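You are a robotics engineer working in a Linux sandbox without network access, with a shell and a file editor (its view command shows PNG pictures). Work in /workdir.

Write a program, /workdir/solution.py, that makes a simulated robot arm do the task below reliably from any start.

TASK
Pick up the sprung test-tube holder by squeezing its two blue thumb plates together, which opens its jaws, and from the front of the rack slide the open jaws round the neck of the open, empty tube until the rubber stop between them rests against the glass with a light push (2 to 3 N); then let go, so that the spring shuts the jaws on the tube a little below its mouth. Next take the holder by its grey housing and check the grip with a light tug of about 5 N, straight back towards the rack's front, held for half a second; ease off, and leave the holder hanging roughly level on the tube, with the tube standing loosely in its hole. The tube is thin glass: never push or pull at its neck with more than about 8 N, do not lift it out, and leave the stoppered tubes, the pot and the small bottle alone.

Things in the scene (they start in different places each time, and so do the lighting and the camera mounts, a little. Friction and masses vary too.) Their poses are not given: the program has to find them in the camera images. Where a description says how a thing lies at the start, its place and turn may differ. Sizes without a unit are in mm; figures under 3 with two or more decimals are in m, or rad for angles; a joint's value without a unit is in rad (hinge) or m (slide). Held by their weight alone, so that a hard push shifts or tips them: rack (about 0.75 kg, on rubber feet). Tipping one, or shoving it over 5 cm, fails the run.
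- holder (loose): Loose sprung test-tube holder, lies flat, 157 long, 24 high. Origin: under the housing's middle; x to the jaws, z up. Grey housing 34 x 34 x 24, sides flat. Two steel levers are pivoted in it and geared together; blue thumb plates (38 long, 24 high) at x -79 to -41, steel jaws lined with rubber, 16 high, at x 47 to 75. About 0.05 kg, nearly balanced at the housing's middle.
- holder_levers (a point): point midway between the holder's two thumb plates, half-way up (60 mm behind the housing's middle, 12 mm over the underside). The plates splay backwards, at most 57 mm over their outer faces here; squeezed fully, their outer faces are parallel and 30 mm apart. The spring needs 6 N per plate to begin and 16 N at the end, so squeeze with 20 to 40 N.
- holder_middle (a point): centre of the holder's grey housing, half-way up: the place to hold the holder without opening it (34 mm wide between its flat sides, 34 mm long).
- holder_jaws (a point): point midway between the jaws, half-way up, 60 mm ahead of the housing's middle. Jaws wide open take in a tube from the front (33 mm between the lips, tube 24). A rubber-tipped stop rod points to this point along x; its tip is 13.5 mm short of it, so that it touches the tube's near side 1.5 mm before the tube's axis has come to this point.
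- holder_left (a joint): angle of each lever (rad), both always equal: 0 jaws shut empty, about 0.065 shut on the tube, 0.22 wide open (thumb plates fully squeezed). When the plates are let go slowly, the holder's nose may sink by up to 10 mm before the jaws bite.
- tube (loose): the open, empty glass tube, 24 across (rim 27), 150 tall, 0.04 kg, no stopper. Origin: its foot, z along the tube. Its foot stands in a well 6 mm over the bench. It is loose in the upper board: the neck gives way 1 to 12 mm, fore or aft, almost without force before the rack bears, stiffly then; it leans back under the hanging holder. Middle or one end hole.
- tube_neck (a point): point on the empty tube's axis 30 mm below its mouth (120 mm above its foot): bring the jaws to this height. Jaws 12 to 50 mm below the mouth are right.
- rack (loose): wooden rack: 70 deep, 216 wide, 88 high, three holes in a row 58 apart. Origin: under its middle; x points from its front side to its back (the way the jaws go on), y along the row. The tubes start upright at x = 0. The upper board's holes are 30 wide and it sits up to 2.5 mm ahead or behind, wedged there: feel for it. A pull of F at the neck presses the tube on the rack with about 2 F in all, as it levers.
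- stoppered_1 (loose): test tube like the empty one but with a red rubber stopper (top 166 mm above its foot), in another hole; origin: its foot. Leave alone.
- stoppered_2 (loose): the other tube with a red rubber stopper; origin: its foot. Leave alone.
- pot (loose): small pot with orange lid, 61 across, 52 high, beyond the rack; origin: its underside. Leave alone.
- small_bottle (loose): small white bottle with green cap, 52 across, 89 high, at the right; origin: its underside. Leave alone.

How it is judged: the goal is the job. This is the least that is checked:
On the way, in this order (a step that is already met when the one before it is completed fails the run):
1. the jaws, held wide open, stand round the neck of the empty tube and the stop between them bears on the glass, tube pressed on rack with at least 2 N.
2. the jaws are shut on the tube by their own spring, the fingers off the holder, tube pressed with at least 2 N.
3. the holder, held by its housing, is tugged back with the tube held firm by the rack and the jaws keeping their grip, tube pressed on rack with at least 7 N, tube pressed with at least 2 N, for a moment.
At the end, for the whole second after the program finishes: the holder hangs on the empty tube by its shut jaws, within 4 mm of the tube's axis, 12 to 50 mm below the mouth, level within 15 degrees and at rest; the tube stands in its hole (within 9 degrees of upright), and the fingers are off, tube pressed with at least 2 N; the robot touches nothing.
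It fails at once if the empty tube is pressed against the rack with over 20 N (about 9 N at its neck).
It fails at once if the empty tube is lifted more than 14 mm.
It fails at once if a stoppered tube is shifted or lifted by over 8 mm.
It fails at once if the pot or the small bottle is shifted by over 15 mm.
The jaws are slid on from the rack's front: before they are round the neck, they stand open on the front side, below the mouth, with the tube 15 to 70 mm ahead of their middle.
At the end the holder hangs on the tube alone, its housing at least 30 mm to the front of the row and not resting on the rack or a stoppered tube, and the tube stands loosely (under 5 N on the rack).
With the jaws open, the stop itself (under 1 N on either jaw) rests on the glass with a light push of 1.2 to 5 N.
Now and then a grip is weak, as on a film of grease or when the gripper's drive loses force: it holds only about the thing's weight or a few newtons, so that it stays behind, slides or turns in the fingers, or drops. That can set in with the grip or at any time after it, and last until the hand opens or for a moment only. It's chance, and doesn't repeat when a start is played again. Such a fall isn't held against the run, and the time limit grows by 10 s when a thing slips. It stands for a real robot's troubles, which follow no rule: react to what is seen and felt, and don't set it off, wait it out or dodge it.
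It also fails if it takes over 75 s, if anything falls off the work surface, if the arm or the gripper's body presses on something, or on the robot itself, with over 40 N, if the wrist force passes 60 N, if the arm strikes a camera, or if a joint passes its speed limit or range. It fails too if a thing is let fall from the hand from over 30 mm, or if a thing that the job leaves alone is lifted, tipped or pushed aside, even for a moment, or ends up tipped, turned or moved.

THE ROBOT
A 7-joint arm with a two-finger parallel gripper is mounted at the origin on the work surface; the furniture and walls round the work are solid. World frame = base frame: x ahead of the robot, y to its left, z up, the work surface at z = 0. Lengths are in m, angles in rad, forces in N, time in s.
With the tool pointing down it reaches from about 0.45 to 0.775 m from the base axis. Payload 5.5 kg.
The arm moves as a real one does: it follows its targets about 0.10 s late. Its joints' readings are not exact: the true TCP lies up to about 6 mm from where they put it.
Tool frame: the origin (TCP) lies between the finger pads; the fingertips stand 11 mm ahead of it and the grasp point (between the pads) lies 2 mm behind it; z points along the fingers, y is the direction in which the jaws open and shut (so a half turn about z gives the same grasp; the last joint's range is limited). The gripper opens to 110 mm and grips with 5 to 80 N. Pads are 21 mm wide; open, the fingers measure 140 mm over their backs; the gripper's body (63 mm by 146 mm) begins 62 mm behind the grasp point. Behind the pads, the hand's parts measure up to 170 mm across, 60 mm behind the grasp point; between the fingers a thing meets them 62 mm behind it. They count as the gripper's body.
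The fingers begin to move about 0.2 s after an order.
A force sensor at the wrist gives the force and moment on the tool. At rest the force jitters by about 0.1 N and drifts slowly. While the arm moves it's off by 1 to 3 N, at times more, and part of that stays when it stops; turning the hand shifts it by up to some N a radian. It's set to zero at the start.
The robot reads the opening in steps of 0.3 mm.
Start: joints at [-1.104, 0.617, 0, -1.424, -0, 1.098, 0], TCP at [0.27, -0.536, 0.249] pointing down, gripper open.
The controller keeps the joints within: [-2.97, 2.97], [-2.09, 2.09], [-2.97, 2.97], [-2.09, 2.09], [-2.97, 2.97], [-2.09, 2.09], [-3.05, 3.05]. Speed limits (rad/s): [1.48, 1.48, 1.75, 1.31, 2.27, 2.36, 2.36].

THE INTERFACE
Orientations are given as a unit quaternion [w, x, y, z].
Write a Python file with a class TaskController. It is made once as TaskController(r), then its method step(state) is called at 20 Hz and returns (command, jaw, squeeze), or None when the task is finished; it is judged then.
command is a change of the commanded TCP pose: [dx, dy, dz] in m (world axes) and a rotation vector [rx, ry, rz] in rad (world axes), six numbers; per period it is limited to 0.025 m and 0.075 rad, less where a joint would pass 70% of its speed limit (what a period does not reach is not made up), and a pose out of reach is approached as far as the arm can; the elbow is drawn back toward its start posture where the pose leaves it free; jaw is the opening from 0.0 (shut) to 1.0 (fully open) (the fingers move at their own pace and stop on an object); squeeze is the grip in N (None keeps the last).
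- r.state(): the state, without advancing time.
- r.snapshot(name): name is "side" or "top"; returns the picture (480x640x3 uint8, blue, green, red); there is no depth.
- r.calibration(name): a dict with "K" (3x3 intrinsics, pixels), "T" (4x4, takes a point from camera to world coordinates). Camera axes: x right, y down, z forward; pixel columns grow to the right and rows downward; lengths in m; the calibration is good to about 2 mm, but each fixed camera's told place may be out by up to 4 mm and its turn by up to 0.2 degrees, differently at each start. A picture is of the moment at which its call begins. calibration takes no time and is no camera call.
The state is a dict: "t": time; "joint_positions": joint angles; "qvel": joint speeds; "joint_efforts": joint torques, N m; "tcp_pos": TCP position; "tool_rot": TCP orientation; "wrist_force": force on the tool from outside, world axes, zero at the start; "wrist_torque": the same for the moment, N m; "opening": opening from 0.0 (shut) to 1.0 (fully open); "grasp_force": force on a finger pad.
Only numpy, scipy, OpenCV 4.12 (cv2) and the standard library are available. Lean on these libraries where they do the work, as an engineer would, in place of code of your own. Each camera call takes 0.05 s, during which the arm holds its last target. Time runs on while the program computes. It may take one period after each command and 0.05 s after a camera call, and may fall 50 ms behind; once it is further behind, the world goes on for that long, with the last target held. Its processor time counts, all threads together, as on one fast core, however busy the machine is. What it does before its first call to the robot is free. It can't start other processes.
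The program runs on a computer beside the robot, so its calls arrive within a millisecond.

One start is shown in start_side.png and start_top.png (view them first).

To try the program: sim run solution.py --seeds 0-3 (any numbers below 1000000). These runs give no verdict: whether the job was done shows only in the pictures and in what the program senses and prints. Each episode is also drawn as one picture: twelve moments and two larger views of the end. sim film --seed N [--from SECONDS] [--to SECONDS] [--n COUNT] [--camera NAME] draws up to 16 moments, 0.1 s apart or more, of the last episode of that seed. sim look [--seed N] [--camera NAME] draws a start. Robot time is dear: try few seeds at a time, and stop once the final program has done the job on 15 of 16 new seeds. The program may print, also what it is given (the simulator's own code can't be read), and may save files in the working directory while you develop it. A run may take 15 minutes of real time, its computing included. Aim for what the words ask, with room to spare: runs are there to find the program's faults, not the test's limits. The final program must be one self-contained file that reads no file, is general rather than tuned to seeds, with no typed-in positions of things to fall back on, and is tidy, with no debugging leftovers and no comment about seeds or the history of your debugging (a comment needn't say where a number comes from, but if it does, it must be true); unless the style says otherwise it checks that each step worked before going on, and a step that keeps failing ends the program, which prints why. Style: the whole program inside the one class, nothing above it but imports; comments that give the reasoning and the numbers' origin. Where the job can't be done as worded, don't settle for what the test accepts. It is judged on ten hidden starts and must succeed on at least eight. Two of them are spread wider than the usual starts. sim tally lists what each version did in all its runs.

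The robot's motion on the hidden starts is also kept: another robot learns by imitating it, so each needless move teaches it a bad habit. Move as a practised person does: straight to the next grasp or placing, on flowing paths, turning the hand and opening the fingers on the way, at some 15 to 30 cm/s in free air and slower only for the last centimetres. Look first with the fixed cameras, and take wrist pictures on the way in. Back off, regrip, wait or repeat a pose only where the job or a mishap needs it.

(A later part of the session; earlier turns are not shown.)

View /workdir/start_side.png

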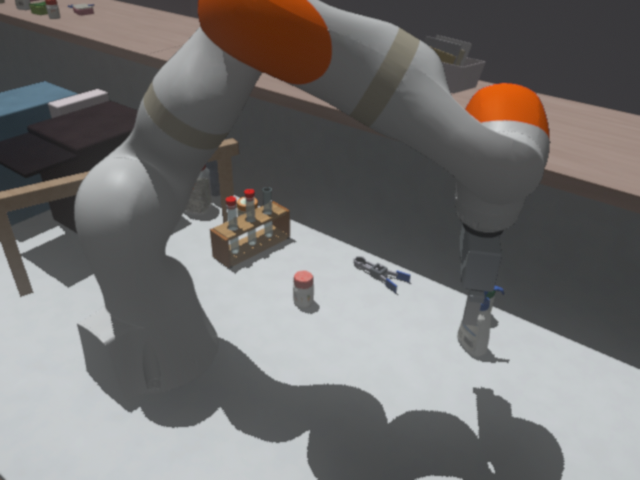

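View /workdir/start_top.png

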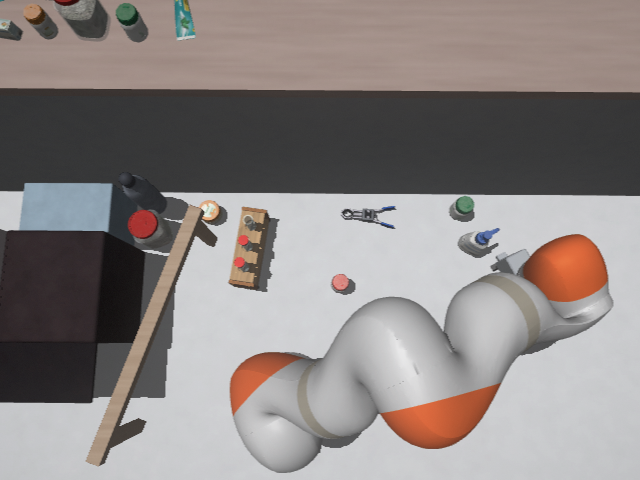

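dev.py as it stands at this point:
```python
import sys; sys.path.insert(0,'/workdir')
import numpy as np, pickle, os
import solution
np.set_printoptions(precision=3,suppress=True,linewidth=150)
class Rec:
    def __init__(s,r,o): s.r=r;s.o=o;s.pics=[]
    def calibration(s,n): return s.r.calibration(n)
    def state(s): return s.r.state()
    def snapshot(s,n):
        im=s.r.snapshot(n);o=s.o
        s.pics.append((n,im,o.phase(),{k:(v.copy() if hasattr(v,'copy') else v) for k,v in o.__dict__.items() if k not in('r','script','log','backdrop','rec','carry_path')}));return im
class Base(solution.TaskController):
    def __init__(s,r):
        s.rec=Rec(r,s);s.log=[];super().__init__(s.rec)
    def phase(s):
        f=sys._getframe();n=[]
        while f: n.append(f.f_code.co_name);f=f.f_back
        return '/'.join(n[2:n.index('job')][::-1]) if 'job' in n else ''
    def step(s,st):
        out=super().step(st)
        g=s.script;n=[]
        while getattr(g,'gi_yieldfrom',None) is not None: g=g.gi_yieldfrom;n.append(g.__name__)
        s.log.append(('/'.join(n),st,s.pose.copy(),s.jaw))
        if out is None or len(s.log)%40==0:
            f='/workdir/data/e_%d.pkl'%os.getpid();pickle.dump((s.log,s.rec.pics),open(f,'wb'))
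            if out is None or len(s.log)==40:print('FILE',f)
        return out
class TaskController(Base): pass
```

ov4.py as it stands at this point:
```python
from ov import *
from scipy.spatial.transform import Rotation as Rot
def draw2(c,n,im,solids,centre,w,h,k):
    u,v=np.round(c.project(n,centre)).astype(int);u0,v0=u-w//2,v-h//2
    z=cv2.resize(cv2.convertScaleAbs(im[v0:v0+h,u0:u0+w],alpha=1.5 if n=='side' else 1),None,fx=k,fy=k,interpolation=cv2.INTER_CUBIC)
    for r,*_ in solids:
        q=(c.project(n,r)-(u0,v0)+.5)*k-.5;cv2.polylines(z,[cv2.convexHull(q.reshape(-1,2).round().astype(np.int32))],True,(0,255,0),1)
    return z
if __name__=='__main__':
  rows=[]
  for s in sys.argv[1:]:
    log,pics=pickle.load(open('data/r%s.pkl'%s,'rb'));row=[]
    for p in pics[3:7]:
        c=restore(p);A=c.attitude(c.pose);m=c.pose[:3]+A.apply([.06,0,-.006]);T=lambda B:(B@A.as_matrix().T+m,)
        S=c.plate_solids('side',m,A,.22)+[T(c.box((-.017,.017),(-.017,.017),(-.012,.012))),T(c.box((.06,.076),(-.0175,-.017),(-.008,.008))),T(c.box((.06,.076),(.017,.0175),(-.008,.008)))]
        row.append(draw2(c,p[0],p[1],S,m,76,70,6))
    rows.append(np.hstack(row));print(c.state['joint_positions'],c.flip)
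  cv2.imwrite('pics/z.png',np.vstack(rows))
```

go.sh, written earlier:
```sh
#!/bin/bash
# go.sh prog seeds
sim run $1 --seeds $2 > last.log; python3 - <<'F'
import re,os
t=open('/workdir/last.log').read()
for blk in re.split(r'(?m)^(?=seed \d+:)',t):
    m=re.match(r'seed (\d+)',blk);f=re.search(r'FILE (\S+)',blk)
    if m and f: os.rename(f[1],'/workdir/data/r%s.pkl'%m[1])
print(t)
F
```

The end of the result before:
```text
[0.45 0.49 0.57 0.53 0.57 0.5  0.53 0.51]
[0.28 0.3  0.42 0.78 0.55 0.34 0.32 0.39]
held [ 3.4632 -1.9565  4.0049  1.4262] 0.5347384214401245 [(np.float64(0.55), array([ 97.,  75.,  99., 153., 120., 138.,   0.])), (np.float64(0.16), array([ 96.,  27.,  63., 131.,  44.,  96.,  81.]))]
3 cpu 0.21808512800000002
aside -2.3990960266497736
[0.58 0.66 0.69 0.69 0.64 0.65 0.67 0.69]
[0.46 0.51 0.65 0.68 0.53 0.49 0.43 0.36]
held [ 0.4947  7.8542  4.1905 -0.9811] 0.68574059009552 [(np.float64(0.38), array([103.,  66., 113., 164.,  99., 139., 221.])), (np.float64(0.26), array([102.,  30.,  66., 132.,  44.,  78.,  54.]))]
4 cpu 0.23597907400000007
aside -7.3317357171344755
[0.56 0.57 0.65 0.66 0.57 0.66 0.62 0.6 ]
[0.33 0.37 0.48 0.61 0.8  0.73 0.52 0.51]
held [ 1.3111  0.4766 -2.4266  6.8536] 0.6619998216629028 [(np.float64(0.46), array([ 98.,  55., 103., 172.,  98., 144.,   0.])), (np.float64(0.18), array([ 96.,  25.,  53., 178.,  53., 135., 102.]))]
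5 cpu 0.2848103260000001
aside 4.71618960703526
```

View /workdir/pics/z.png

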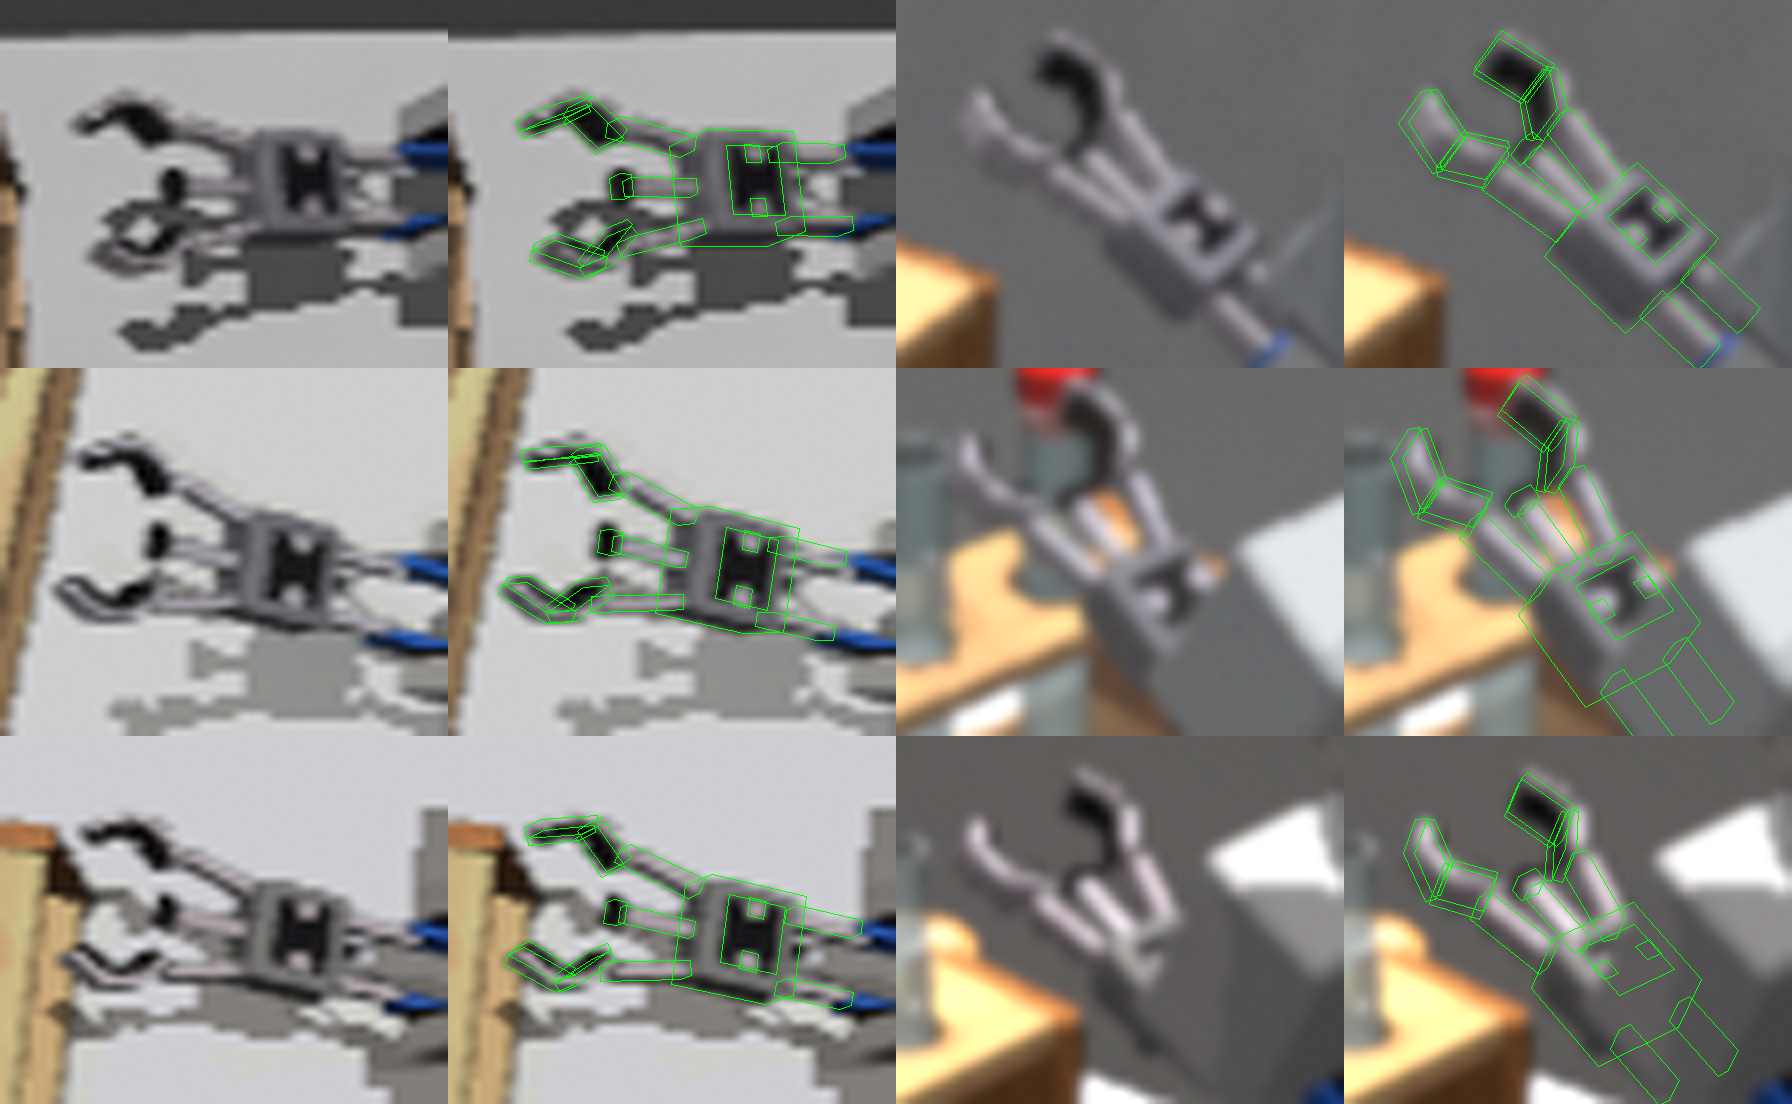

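```bash
cd /workdir; cat > dev3.py <<'E'
import sys; sys.path.insert(0,'/workdir')
from dev import *
class TaskController(Base):
    def tug(s):
        ahead = s.direction(s.standoff[3]);goal = s.standoff.copy()
        goal[:3]=s.neck-s.held_error+(s.lean-.013-.06)*ahead;goal[2] = s.NECK_Z - 0.008;goal[4] = 0.0;print('lean',s.lean)
        yield from s.follow(s.spline([s.pose, goal]), 0.15)
        s.jaw, s.squeeze = 0.0, 70.0
        yield from s.wait(0.2);zero=s.state['wrist_force'];z2=s.state['wrist_torque']
        yield from s.await_grip(0.034)
        def stop():
            im=s.look('side');return np.array([s.project('side',s.fit_stopper('side',im,o[0]))-s.project('side',o[0]) for o in s.obstacles[2:4]]).ravel().round(2)
        B=np.array([ahead,np.cross(s.UP,ahead),s.UP]);p0=s.pose[:3].copy();print(stop())
        for tx,tz in((0,0),(2,2),(3,3),(4,3),(4,4.5),(5,4.5),(5,6),(2,2),(0,0)):
            for k in range(24):
                F=B@(s.state['wrist_force']-zero);d=np.clip((F-[tx,0,tz])*[.08e-3,.05e-3,.15e-3],-.0004,.0004)
                rel=B@(s.pose[:3]-p0)
                if rel[0]<-.005:d[0]=max(d[0],0)
                if rel[2]<-.012:d[2]=max(d[2],0)
                yield s.shift(d@B)
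            print((tx,tz),(B@(s.state['tcp_pos']-p0)*1e3).round(1),F.round(1),(B@(s.state['wrist_torque']-z2)).round(2),stop())
        s.jaw = 0.075 / s.STROKE
        yield from s.wait(0.5);print(stop())
        yield from s.follow(s.spline([s.pose, s.pose + np.r_[0.08 * s.UP, 0, 0, 0]]));yield from s.settle();s.look('side')
E
./go.sh dev3.py 6-8
```

```text
seed 6: ran (27.87 s, 0.12 s of it while the program computed)
  peaks (forces smoothed over 0.04 s; joint_speed as a share of its limit): {'wrist_N': 7.74, 'joint_speed': 0.67}
  printed:
    room 0.08044194627865264
    FILE /workdir/data/e_2238.pkl
    room 0.033661024833685
    [0.61 0.62 0.59 0.64 0.66 0.57 0.6  0.49]
    [0.52 0.59 0.7  0.79 0.58 0.48 0.47 0.41]
    held [ 4.428  7.713 -4.354 -0.763] 0.6383696794509888 [(np.float64(0.33), array([100.,  67.,  95., 134., 104., 117.,   0.])), (np.float64(0.22), array([ 95.,  22.,  69., 152.,  39.,  87.,  53.]))]
    contact gap -0.003586801366294736
    push True [-0.069 -2.267  0.249]
    lean 0.004250474528800948
    [-0.07  0.04  0.03 -0.04]
    (0, 0) [ 0.2 -0.1 -0.3] [ 0.1 -0.   0.2] [ 0.01 -0.02  0.  ] [-0.09  0.01  0.    0.01]
    (2, 2) [-1.4 -1.1 -2.8] [ 1.1 -0.4  1.4] [-0.11 -0.24 -0.03] [-0.02  0.08  0.    0.  ]
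    (3, 3) [-3.3 -1.5 -4.5] [ 2.9 -0.2  1.6] [-0.04 -0.58 -0.01] [0.25 0.15 0.27 0.02]
    (4, 3) [-4.7 -1.6 -4.4] [3.4 0.  2.3] [-0.03 -0.87  0.  ] [0.75 0.23 0.83 0.13]
    (4, 4.5) [-4.8 -1.7 -4.5] [3.7 0.2 3.7] [ 0.01 -0.9   0.02] [0.79 0.23 0.86 0.13]
    (5, 4.5) [-4.8 -1.7 -4.7] [ 3.7 -0.1  4.1] [ 0.01 -0.99  0.01] [0.77 0.25 0.85 0.12]
    (5, 6) [-4.8 -1.7 -4.8] [ 3.8 -0.1  4.8] [-0.03 -1.02  0.  ] [0.78 0.23 0.85 0.13]
    (2, 2) [-3.4 -1.7 -4.5] [ 2.  -0.1  1.6] [-0.05 -0.52 -0.01] [0.25 0.12 0.31 0.04]
    (0, 0) [-2.7 -1.8 -3.7] [ 0.  -0.4 -0.2] [-0.   -0.03  0.  ] [-0.03  0.05  0.02  0.01]
    [-0.    0.04 -0.    0.02]
    FILE /workdir/data/e_2238.pkl
seed 7: ran (26.02 s, 0.17 s of it while the program computed)
  peaks (forces smoothed over 0.04 s; joint_speed as a share of its limit): {'wrist_N': 9.55, 'joint_speed': 0.69}
  printed:
    room 0.007951567006972492
    FILE /workdir/data/e_2239.pkl
    room 0.007951567006972492
    [0.48 0.56 0.56 0.62 0.63 0.57 0.62 0.58]
    [0.52 0.54 0.61 0.83 0.74 0.56 0.51 0.5 ]
    held [ 3.726 -1.438  5.663  1.67 ] 0.6172748804092407 [(np.float64(0.51), array([75., 13., 46., 85., 55., 71.,  0.])), (np.float64(0.08), array([ 97.,  41.,  77., 167.,  54., 115.,  82.]))]
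    contact gap -0.007031006250719456
    push True [-0.399 -2.295  0.439]
    lean 0.007575892839010104
    [ 1.11  0.02 -0.36 -0.36]
    (0, 0) [-0.  -0.2 -0.3] [-0.1 -0.1  0.2] [-0.02  0.05 -0.  ] [-0.06 -0.67 -0.41 -0.33]
    (2, 2) [-0.5 -0.4 -0.6] [ 1.9 -0.2  1.5] [ 0.01 -0.44 -0.02] [ 1.84 -0.95 -0.35 -0.36]
    (3, 3) [-0.7 -0.4 -0.7] [ 2.8 -0.1  2.5] [ 0.   -0.65 -0.03] [ 0.39  0.71 -0.35 -0.36]
    (4, 3) [-1.7 -0.4 -0.6] [3.5 0.1 2.9] [ 0.02 -0.8  -0.03] [ 1.02  0.38 -0.13 -0.3 ]
    (4, 4.5) [-2.  -0.4 -0.5] [3.9 0.2 3.3] [-0.05 -0.77 -0.04] [-0.16  0.19 -0.02 -0.26]
    (5, 4.5) [-3.9 -0.4 -0.2] [ 3.6 -0.2  3.4] [-0.05 -0.74 -0.04] [ 0.54 -0.72  0.8  -0.  ]
    (5, 6) [-4.9 -0.5 -0.2] [ 3.8 -0.3  4.5] [-0.1  -0.89 -0.05] [0.27 0.68 0.97 0.15]
    (2, 2) [-2.9 -0.9 -0.3] [ 2.7 -0.2  2.3] [-0.04 -0.56 -0.04] [ 0.    0.    0.39 -0.26]
    (0, 0) [-0.5 -1.2 -0.3] [-0.3 -0.1  0.1] [-0.05  0.21 -0.02] [ 1.57 -0.46 -0.39 -0.28]
    [ 0.09  0.54 -0.42 -0.29]
    FILE /workdir/data/e_2239.pkl
seed 8: ran (26.72 s, 0.12 s of it while the program computed)
  peaks (forces smoothed over 0.04 s; joint_speed as a share of its limit): {'wrist_N': 10.11, 'joint_speed': 0.48}
  printed:
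    room 0.06579588804523041
    FILE /workdir/data/e_2240.pkl
    room 0.046472369415873
    [0.52 0.54 0.54 0.59 0.6  0.57 0.51 0.55]
    [0.23 0.24 0.33 0.75 0.56 0.37 0.4  0.42]
    held [ 2.142 -1.262 -1.823  2.033] 0.5914821624755859 [(np.float64(0.44), array([ 86.,  47., 108., 159., 100., 132.,   0.])), (np.float64(0.2), array([ 97.,  42.,  88., 167.,  63., 108.,  99.]))]
    contact gap -0.005598622513106422
    push True [ 0.535 -2.297  0.427]
    lean 0.006227472345506196
    [-0.11  0.01  0.05  0.07]
    (0, 0) [ 0.  -0.1 -0. ] [ 0.1 -0.1  0.1] [-0.01  0.03  0.02] [-0.07  0.02  0.05  0.06]
    (2, 2) [-0.4 -0.2  0.1] [ 1.9 -0.1 -1. ] [-0.01 -0.29  0.  ] [0.   0.   0.1  0.07]
    (3, 3) [-0.6 -0.2 -0.2] [ 2.3 -0.1  0.3] [-0.02 -0.58 -0.  ] [0.07 0.08 0.17 0.05]
    (4, 3) [-1.9 -0.2 -0.3] [3.3 0.3 2.7] [ 0.03 -1.02  0.02] [0.6  0.11 0.72 0.13]
    (4, 4.5) [-2.5 -0.3 -0.5] [4.  0.1 6.8] [ 0.09 -1.22  0.03] [0.88 0.08 0.91 0.14]
    (5, 4.5) [-4.4 -0.2 -0.1] [4.7 0.4 8.1] [ 0.02 -1.18  0.03] [1.78 0.2  1.87 0.23]
    (5, 6) [-4.8 -0.1  0.3] [4.  0.1 5.3] [-0.07 -0.92  0.  ] [1.97 0.19 2.08 0.23]
    (2, 2) [-3.1 -0.1  0.1] [2.8 0.1 3.7] [-0.01 -0.65  0.01] [1.26 0.13 1.34 0.17]
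    (0, 0) [-0.3 -0.  -0.1] [ 0.6 -0.1  0.4] [-0.02 -0.02  0.01] [-0.05  0.03  0.09  0.06]
    [-0.09  0.01  0.05  0.06]
    FILE /workdir/data/e_2240.pkl
seed 6 drawn, picture: /workdir/pics/film_78_6.png
seed 7 drawn, picture: /workdir/pics/film_78_7.png
seed 8 drawn, picture: /workdir/pics/film_78_8.png
3 run
```

```bash
cd /workdir; sim tally | tail -4; python3 - <<'E'
s=open('dev3.py').read()
a=s.index("        for tx,tz in");b=s.index("        s.jaw = 0.075")
s=s[:a]+'''        for tx,tz,pt in((1,.5,0),(2.5,1.5,2),(3.5,1.5,4),(4.2,1.5,6),(4.8,1.5,8),(4.8,1.5,10),(4.8,3,10),(2,1,4),(0,0,0)):
            H=[]
            for k in range(28):
                F=B@(s.state['wrist_force']-zero);H.append(np.r_[F,B@(s.state['wrist_torque']-z2)]);d=np.clip((F-[tx,0,tz])*[.1e-3,.05e-3,.04e-3],-.0004,.0004)
                dp=np.clip(np.radians(pt)-s.pose[4],-.004,.004)
                rel=B@(s.pose[:3]-p0)
                if rel[0]<-.005:d[0]=max(d[0],0)
                d[2]+=dp*.06
                yield s.go(s.pose+np.r_[d@B,0,dp,0])
            W=np.mean(H[-6:],0)
            print((tx,tz,pt),(B@(s.state['tcp_pos']-p0)*1e3).round(1),W.round(2),'M %.2f'%(W[4]+.188*W[0]+.06*W[2]),stop())
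'''+s[b:]
open('dev3.py','w').write(s)
E
./go.sh dev3.py 8-9 | grep -v '^    \[0\.[0-9]* 0\.[0-9]* 0\.[0-9]* 0\.[0-9]* 0'
```

```text
version 4, dev_touch.py: 4 runs, on seeds 0-3; peak wrist force 5 N, highest fall 28 mm, largest shift of a thing to be left alone 5 mm
version 5, dev2.py: 3 runs, on seeds 3-5; peak wrist force 5 N, highest fall 0 mm, largest shift of a thing to be left alone 0 mm
version 6, dev3.py: 3 runs, on seeds 6-8; peak wrist force 10 N, highest fall 0 mm, largest shift of a thing to be left alone 0 mm
The program as it stands hasn't run.
seed 8: ran (28.47 s, 0.12 s of it while the program computed)
  peaks (forces smoothed over 0.04 s; joint_speed as a share of its limit): {'wrist_N': 2.43, 'joint_speed': 0.48}
  printed:
    room 0.06579588804523041
    FILE /workdir/data/e_2320.pkl
    room 0.046472369415873
    held [ 2.142 -1.262 -1.823  2.033] 0.5914821624755859 [(np.float64(0.44), array([ 86.,  47., 108., 159., 100., 132.,   0.])), (np.float64(0.2), array([ 97.,  42.,  88., 167.,  63., 108.,  99.]))]
    contact gap -0.005598622513106422
    push True [ 0.535 -2.297  0.427]
    lean 0.006227472345506196
    [-0.11  0.01  0.05  0.07]
    (1, 0.5, 0) [-0.3 -0.1 -0. ] [ 0.95 -0.06  0.57  0.01 -0.15  0.01] M 0.06 [0.   0.   0.1  0.07]
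    (2.5, 1.5, 2) [-3.3 -0.2  0.2] [ 1.47  0.02  0.27  0.03 -0.26  0.02] M 0.03 [0.   0.   0.1  0.07]
    (3.5, 1.5, 4) [-5.1 -0.2  0.6] [ 0.36 -0.02  0.62  0.01 -0.11  0.01] M -0.01 [-0.07 -0.   -0.16 -0.07]
    (4.2, 1.5, 6) [-5.2 -0.2  0.9] [-0.1  -0.05  0.39 -0.   -0.07  0.01] M -0.06 [-0.12 -0.06 -0.48 -0.23]
    (4.8, 1.5, 8) [-5.2 -0.2  1.2] [-0.03  0.08  0.36 -0.01 -0.11  0.01] M -0.10 [-0.32 -0.41  0.1   0.04]
    (4.8, 1.5, 10) [-5.2 -0.1  1.4] [-0.26  0.21  0.22 -0.01 -0.16  0.02] M -0.20 [-0.35 -0.63  0.28  0.53]
    (4.8, 3, 10) [-5.1 -0.  -1. ] [ 0.14 -0.03  0.99 -0.05 -0.22  0.01] M -0.13 [-0.24 -0.62  0.27  0.54]
    (2, 1, 4) [-5.2  0.  -7.3] [ 0.03  0.2   1.06 -0.02 -0.14  0.01] M -0.07 [ 0.    0.   -0.16 -0.07]
    (0, 0, 0) [ -4.6  -0.1 -10.7] [-0.04 -0.02  0.51  0.01  0.05  0.01] M 0.07 [-0.09  0.02  0.05  0.05]
    [-0.1   0.    0.06  0.07]
    FILE /workdir/data/e_2320.pkl
seed 9: ran (28.55 s, 0.1 s of it while the program computed)
  peaks (forces smoothed over 0.04 s; joint_speed as a share of its limit): {'wrist_N': 4.26, 'joint_speed': 0.54}
  printed:
    room 0.040596768335898065
    FILE /workdir/data/e_2322.pkl
    room 0.040596768335898065
    [0.2  0.29 0.36 0.71 0.84 0.65 0.56 0.59]
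    held [ 9.222 -6.52  -0.918  4.11 ] 0.6403574347496033 [(np.float64(0.33), array([ 97.,  51.,  70., 142.,  84., 129.,   0.])), (np.float64(0.12), array([102.,  42.,  80., 162.,  59., 116.,  81.]))]
    contact gap -0.006382541526041463
    push True [ 0.312 -2.404  0.216]
    lean 0.007027890949869823
    [-0.05  0.21 -0.63  0.13]
    (1, 0.5, 0) [-0.3  0.1 -0. ] [ 1.    0.05  0.54 -0.01 -0.26  0.01] M -0.04 [-0.05  0.23 -0.6   0.18]
    (2.5, 1.5, 2) [-0.9  0.   1.8] [ 2.54  0.02  1.48  0.   -0.59  0.  ] M -0.03 [-0.03  0.26 -0.41  0.16]
    (3.5, 1.5, 4) [-1.8  0.1  3.7] [ 3.31  0.14  1.58 -0.02 -0.86 -0.  ] M -0.14 [ 0.16  0.35  0.28 -0.07]
    (4.2, 1.5, 6) [-3.8  0.1  5.5] [ 3.85  0.03  1.56 -0.01 -1.04 -0.  ] M -0.22 [0.85 0.36 0.76 0.06]
    (4.8, 1.5, 8) [-4.9  0.1  7. ] [ 2.95  0.04  1.5   0.02 -0.95  0.  ] M -0.31 [1.   0.57 0.56 0.09]
    (4.8, 1.5, 10) [-4.9  0.1  8.7] [ 2.91  0.09  1.48  0.   -1.04  0.  ] M -0.41 [1.08 0.48 0.83 0.18]
    (4.8, 3, 10) [-4.9  0.1  8.6] [ 3.    0.01  2.97 -0.   -1.06 -0.  ] M -0.32 [1.06 0.51 0.74 0.12]
    (2, 1, 4) [-5.1  0.3  3.5] [-0.4   0.1   1.73 -0.01 -0.06  0.  ] M -0.03 [1.07 0.52 0.72 0.13]
    (0, 0, 0) [-4.6  0.3 -0.2] [-0.13 -0.09 -0.35 -0.05  0.15 -0.01] M 0.10 [1.06 0.5  0.19 0.3 ]
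    [1.07 0.52 0.23 0.3 ]
    FILE /workdir/data/e_2322.pkl
seed 8 drawn, picture: /workdir/pics/film_80_8.png
seed 9 drawn, picture: /workdir/pics/film_80_9.png
2 run
```

```bash
cd /workdir; cat > ov6.py <<'E'
from ov4 import *
from scipy.spatial.transform import Rotation
rows=[]
for s in sys.argv[1:]:
    log,pics=pickle.load(open('data/r%s.pkl'%s,'rb'));row=[]
    for p in (pics[4],pics[-1]):
        c=restore(p);c.parts=None;side=bal(p[1]);bd=bal(pics[1][1]);h=c.standoff[3];a=c.direction(h)
        def place(x):
            A=Rotation.from_euler('ZY',[h+.008*x[1],-.14-.02*(x[2] if len(x)>2 else 0)]);J=c.neck+(c.lean-.013)*a+[0,0,.001*x[0]]
            return J-A.apply([.06,0,0]),A
        def model(x):
            m,A=place(x);return c.plate_solids('side',m,A,.065)+c.hand_solids(c.held_error)
        for n in (2,3):
            x,e,sh=c.fit('side',side[...,0]-side[...,2],model,n,place([0,0])[0]-.06*a-[0,0,.008],20,bd[...,0]-bd[...,2]);print(s,x.round(1),round(e,2),sh.round(),'lean %.1f'%(c.lean*1e3))
        m,A=place(x);S=model(x)+[(c.box((-.017,.017),(-.017,.017),(-.012,.012))@A.as_matrix().T+m,)]
        row+=[draw2(c,'side',p[1],k,m,76,60,6) for k in([],S)]
    rows.append(np.hstack(row))
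cv2.imwrite('pics/z.png',np.vstack(rows))
E
python3 ov6.py 6 7 8 9
```

View /workdir/pics/z.png

```text
6 [5.5 4.3] 0.29 [-0. 48. 77. 28.  0.  0. -0.  1.] lean 4.3
6 [ 2.1  3.8 -1.7] 0.28 [-0. 49. 74. 29.  0.  0. -0.  1.] lean 4.3
6 [ 3.3 -1.3] 0.49 [-0. 50. 92. 27.  0.  0.  0.  0.] lean 4.3
6 [-2.9 -2.1 -3.2] 0.49 [-0. 52. 86. 30.  0.  0.  0.  0.] lean 4.3
7 [6.3 2.9] 0.47 [ 0. 36. 76. 18.  0.  0. -5.  1.] lean 7.6
7 [16.4  4.6  5.4] 0.49 [ 0. 32. 87. 11.  0.  0. -5.  1.] lean 7.6
7 [10.4 -0.9] 0.55 [-2. 42. 31. 32.  0.  0.  0.  0.] lean 7.6
7 [-0.1 -1.9 -5.1] 0.54 [-2. 43. 15. 36.  0.  0.  0.  0.] lean 7.6
8 [ 8.8 -1.9] 0.27 [-1. 42.  1. 31.  0.  0.  0. -0.] lean 6.2
8 [ 4.7 -3.4 -2.1] 0.27 [-1. 42. -1. 32.  0.  0.  0. -0.] lean 6.2
8 [ 7.9 -2.8] 0.29 [-0. 42. 39. 28.  0.  0.  0. -0.] lean 6.2
8 [-2.8 -5.1 -5.3] 0.29 [-0. 42. 32. 29.  0.  0.  0. -0.] lean 6.2
9 [ 5.6 -3.3] 0.39 [-0. 37. 66. 25.  0.  0.  3.  1.] lean 7.0
9 [-0.5 -4.7 -3. ] 0.39 [-0. 38. 63. 26.  0.  0.  3.  1.] lean 7.0
9 [1.8 4. ] 0.28 [ -0.  34. 137.  23.   0.   0.   0.   1.] lean 7.0
9 [-3.4  3.4 -2.4] 0.29 [ -0.  34. 137.  23.   0.   0.   0.   1.] lean 7.0
```

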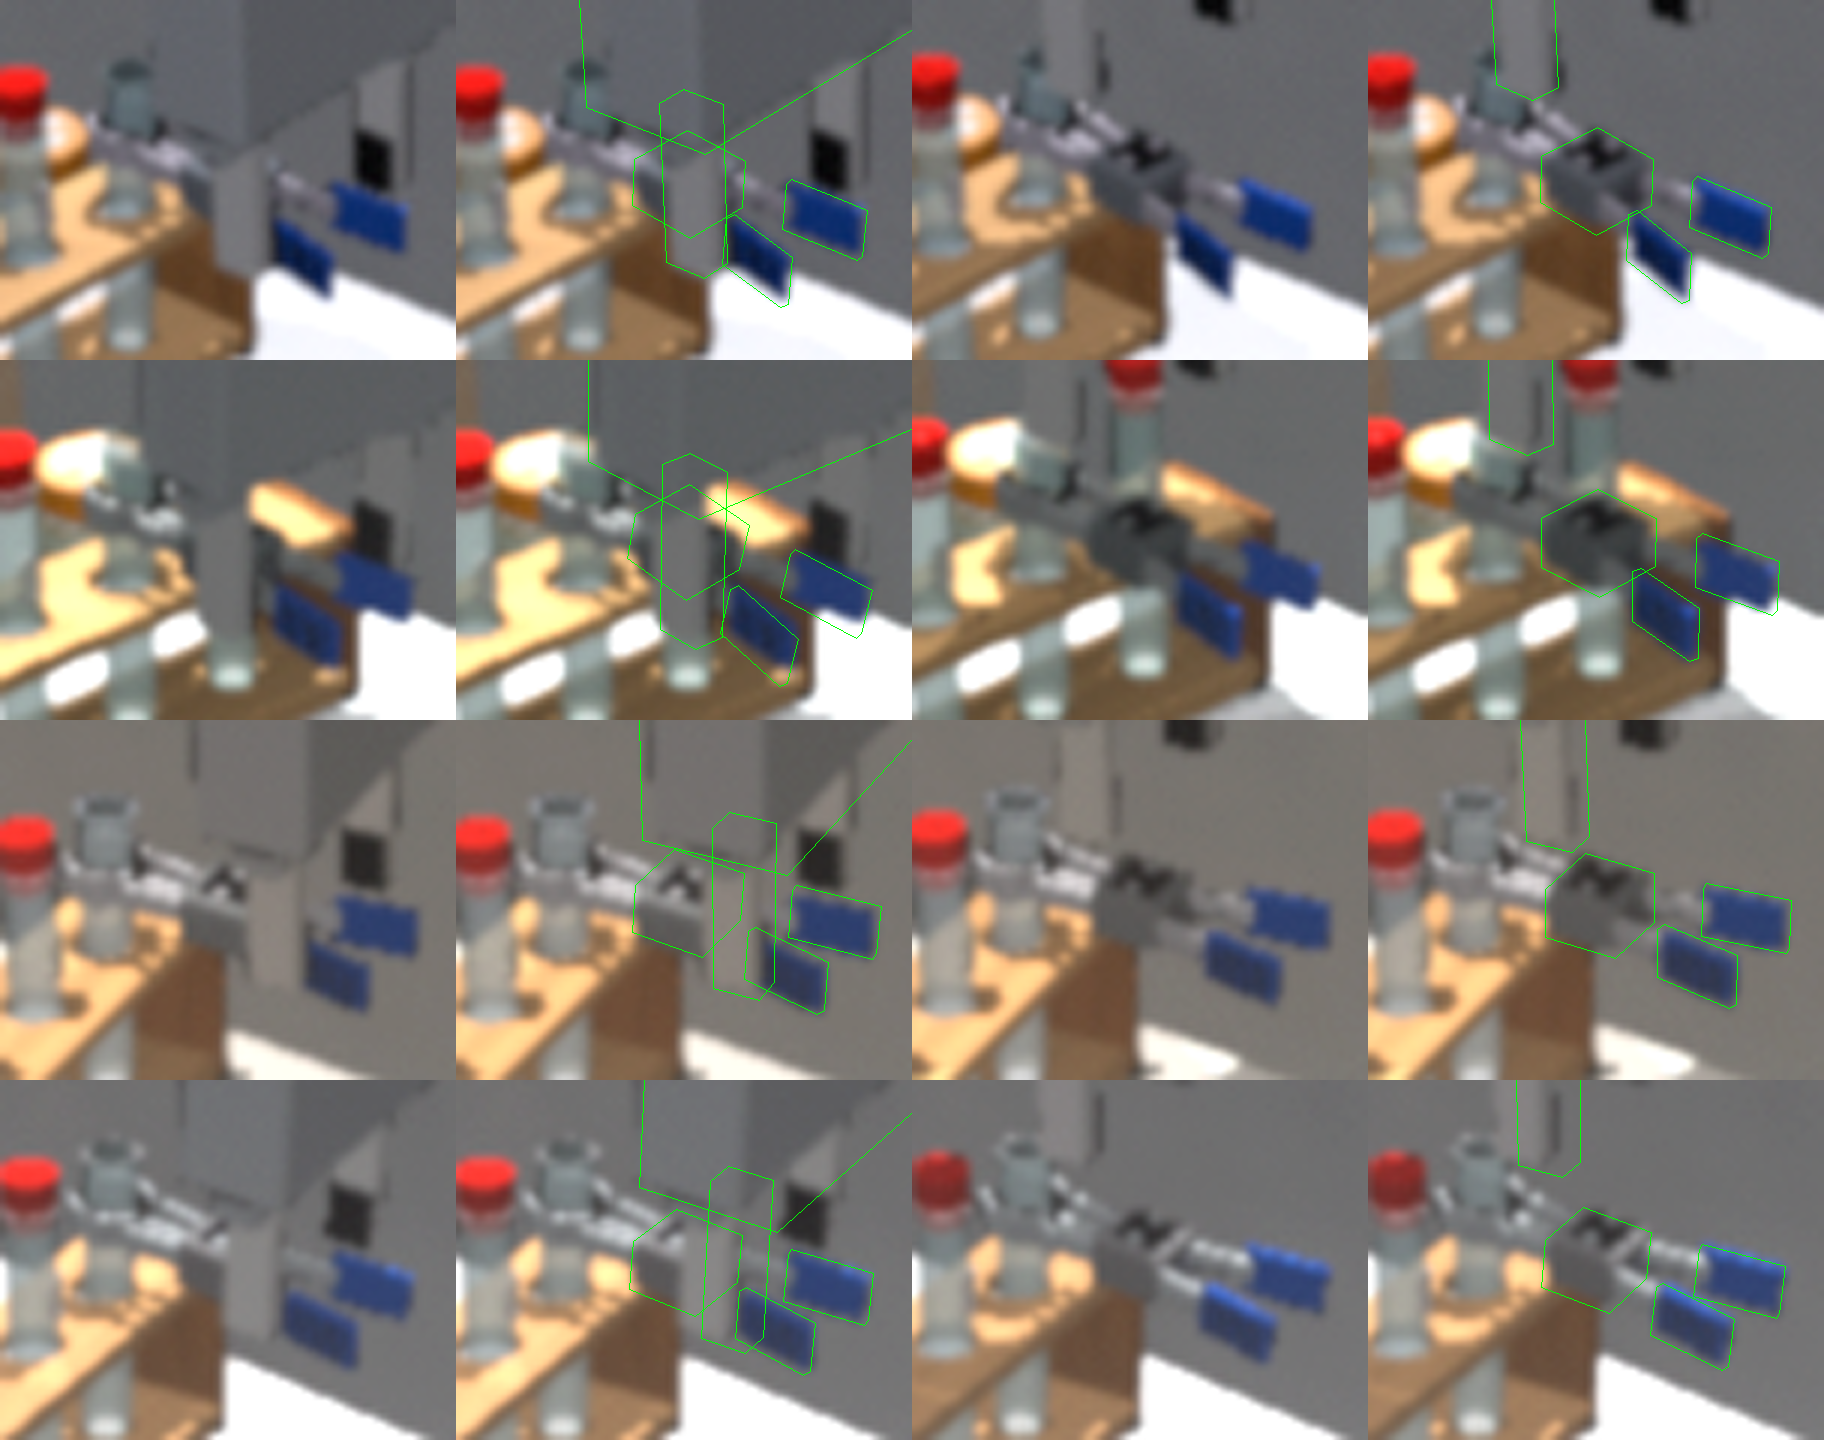

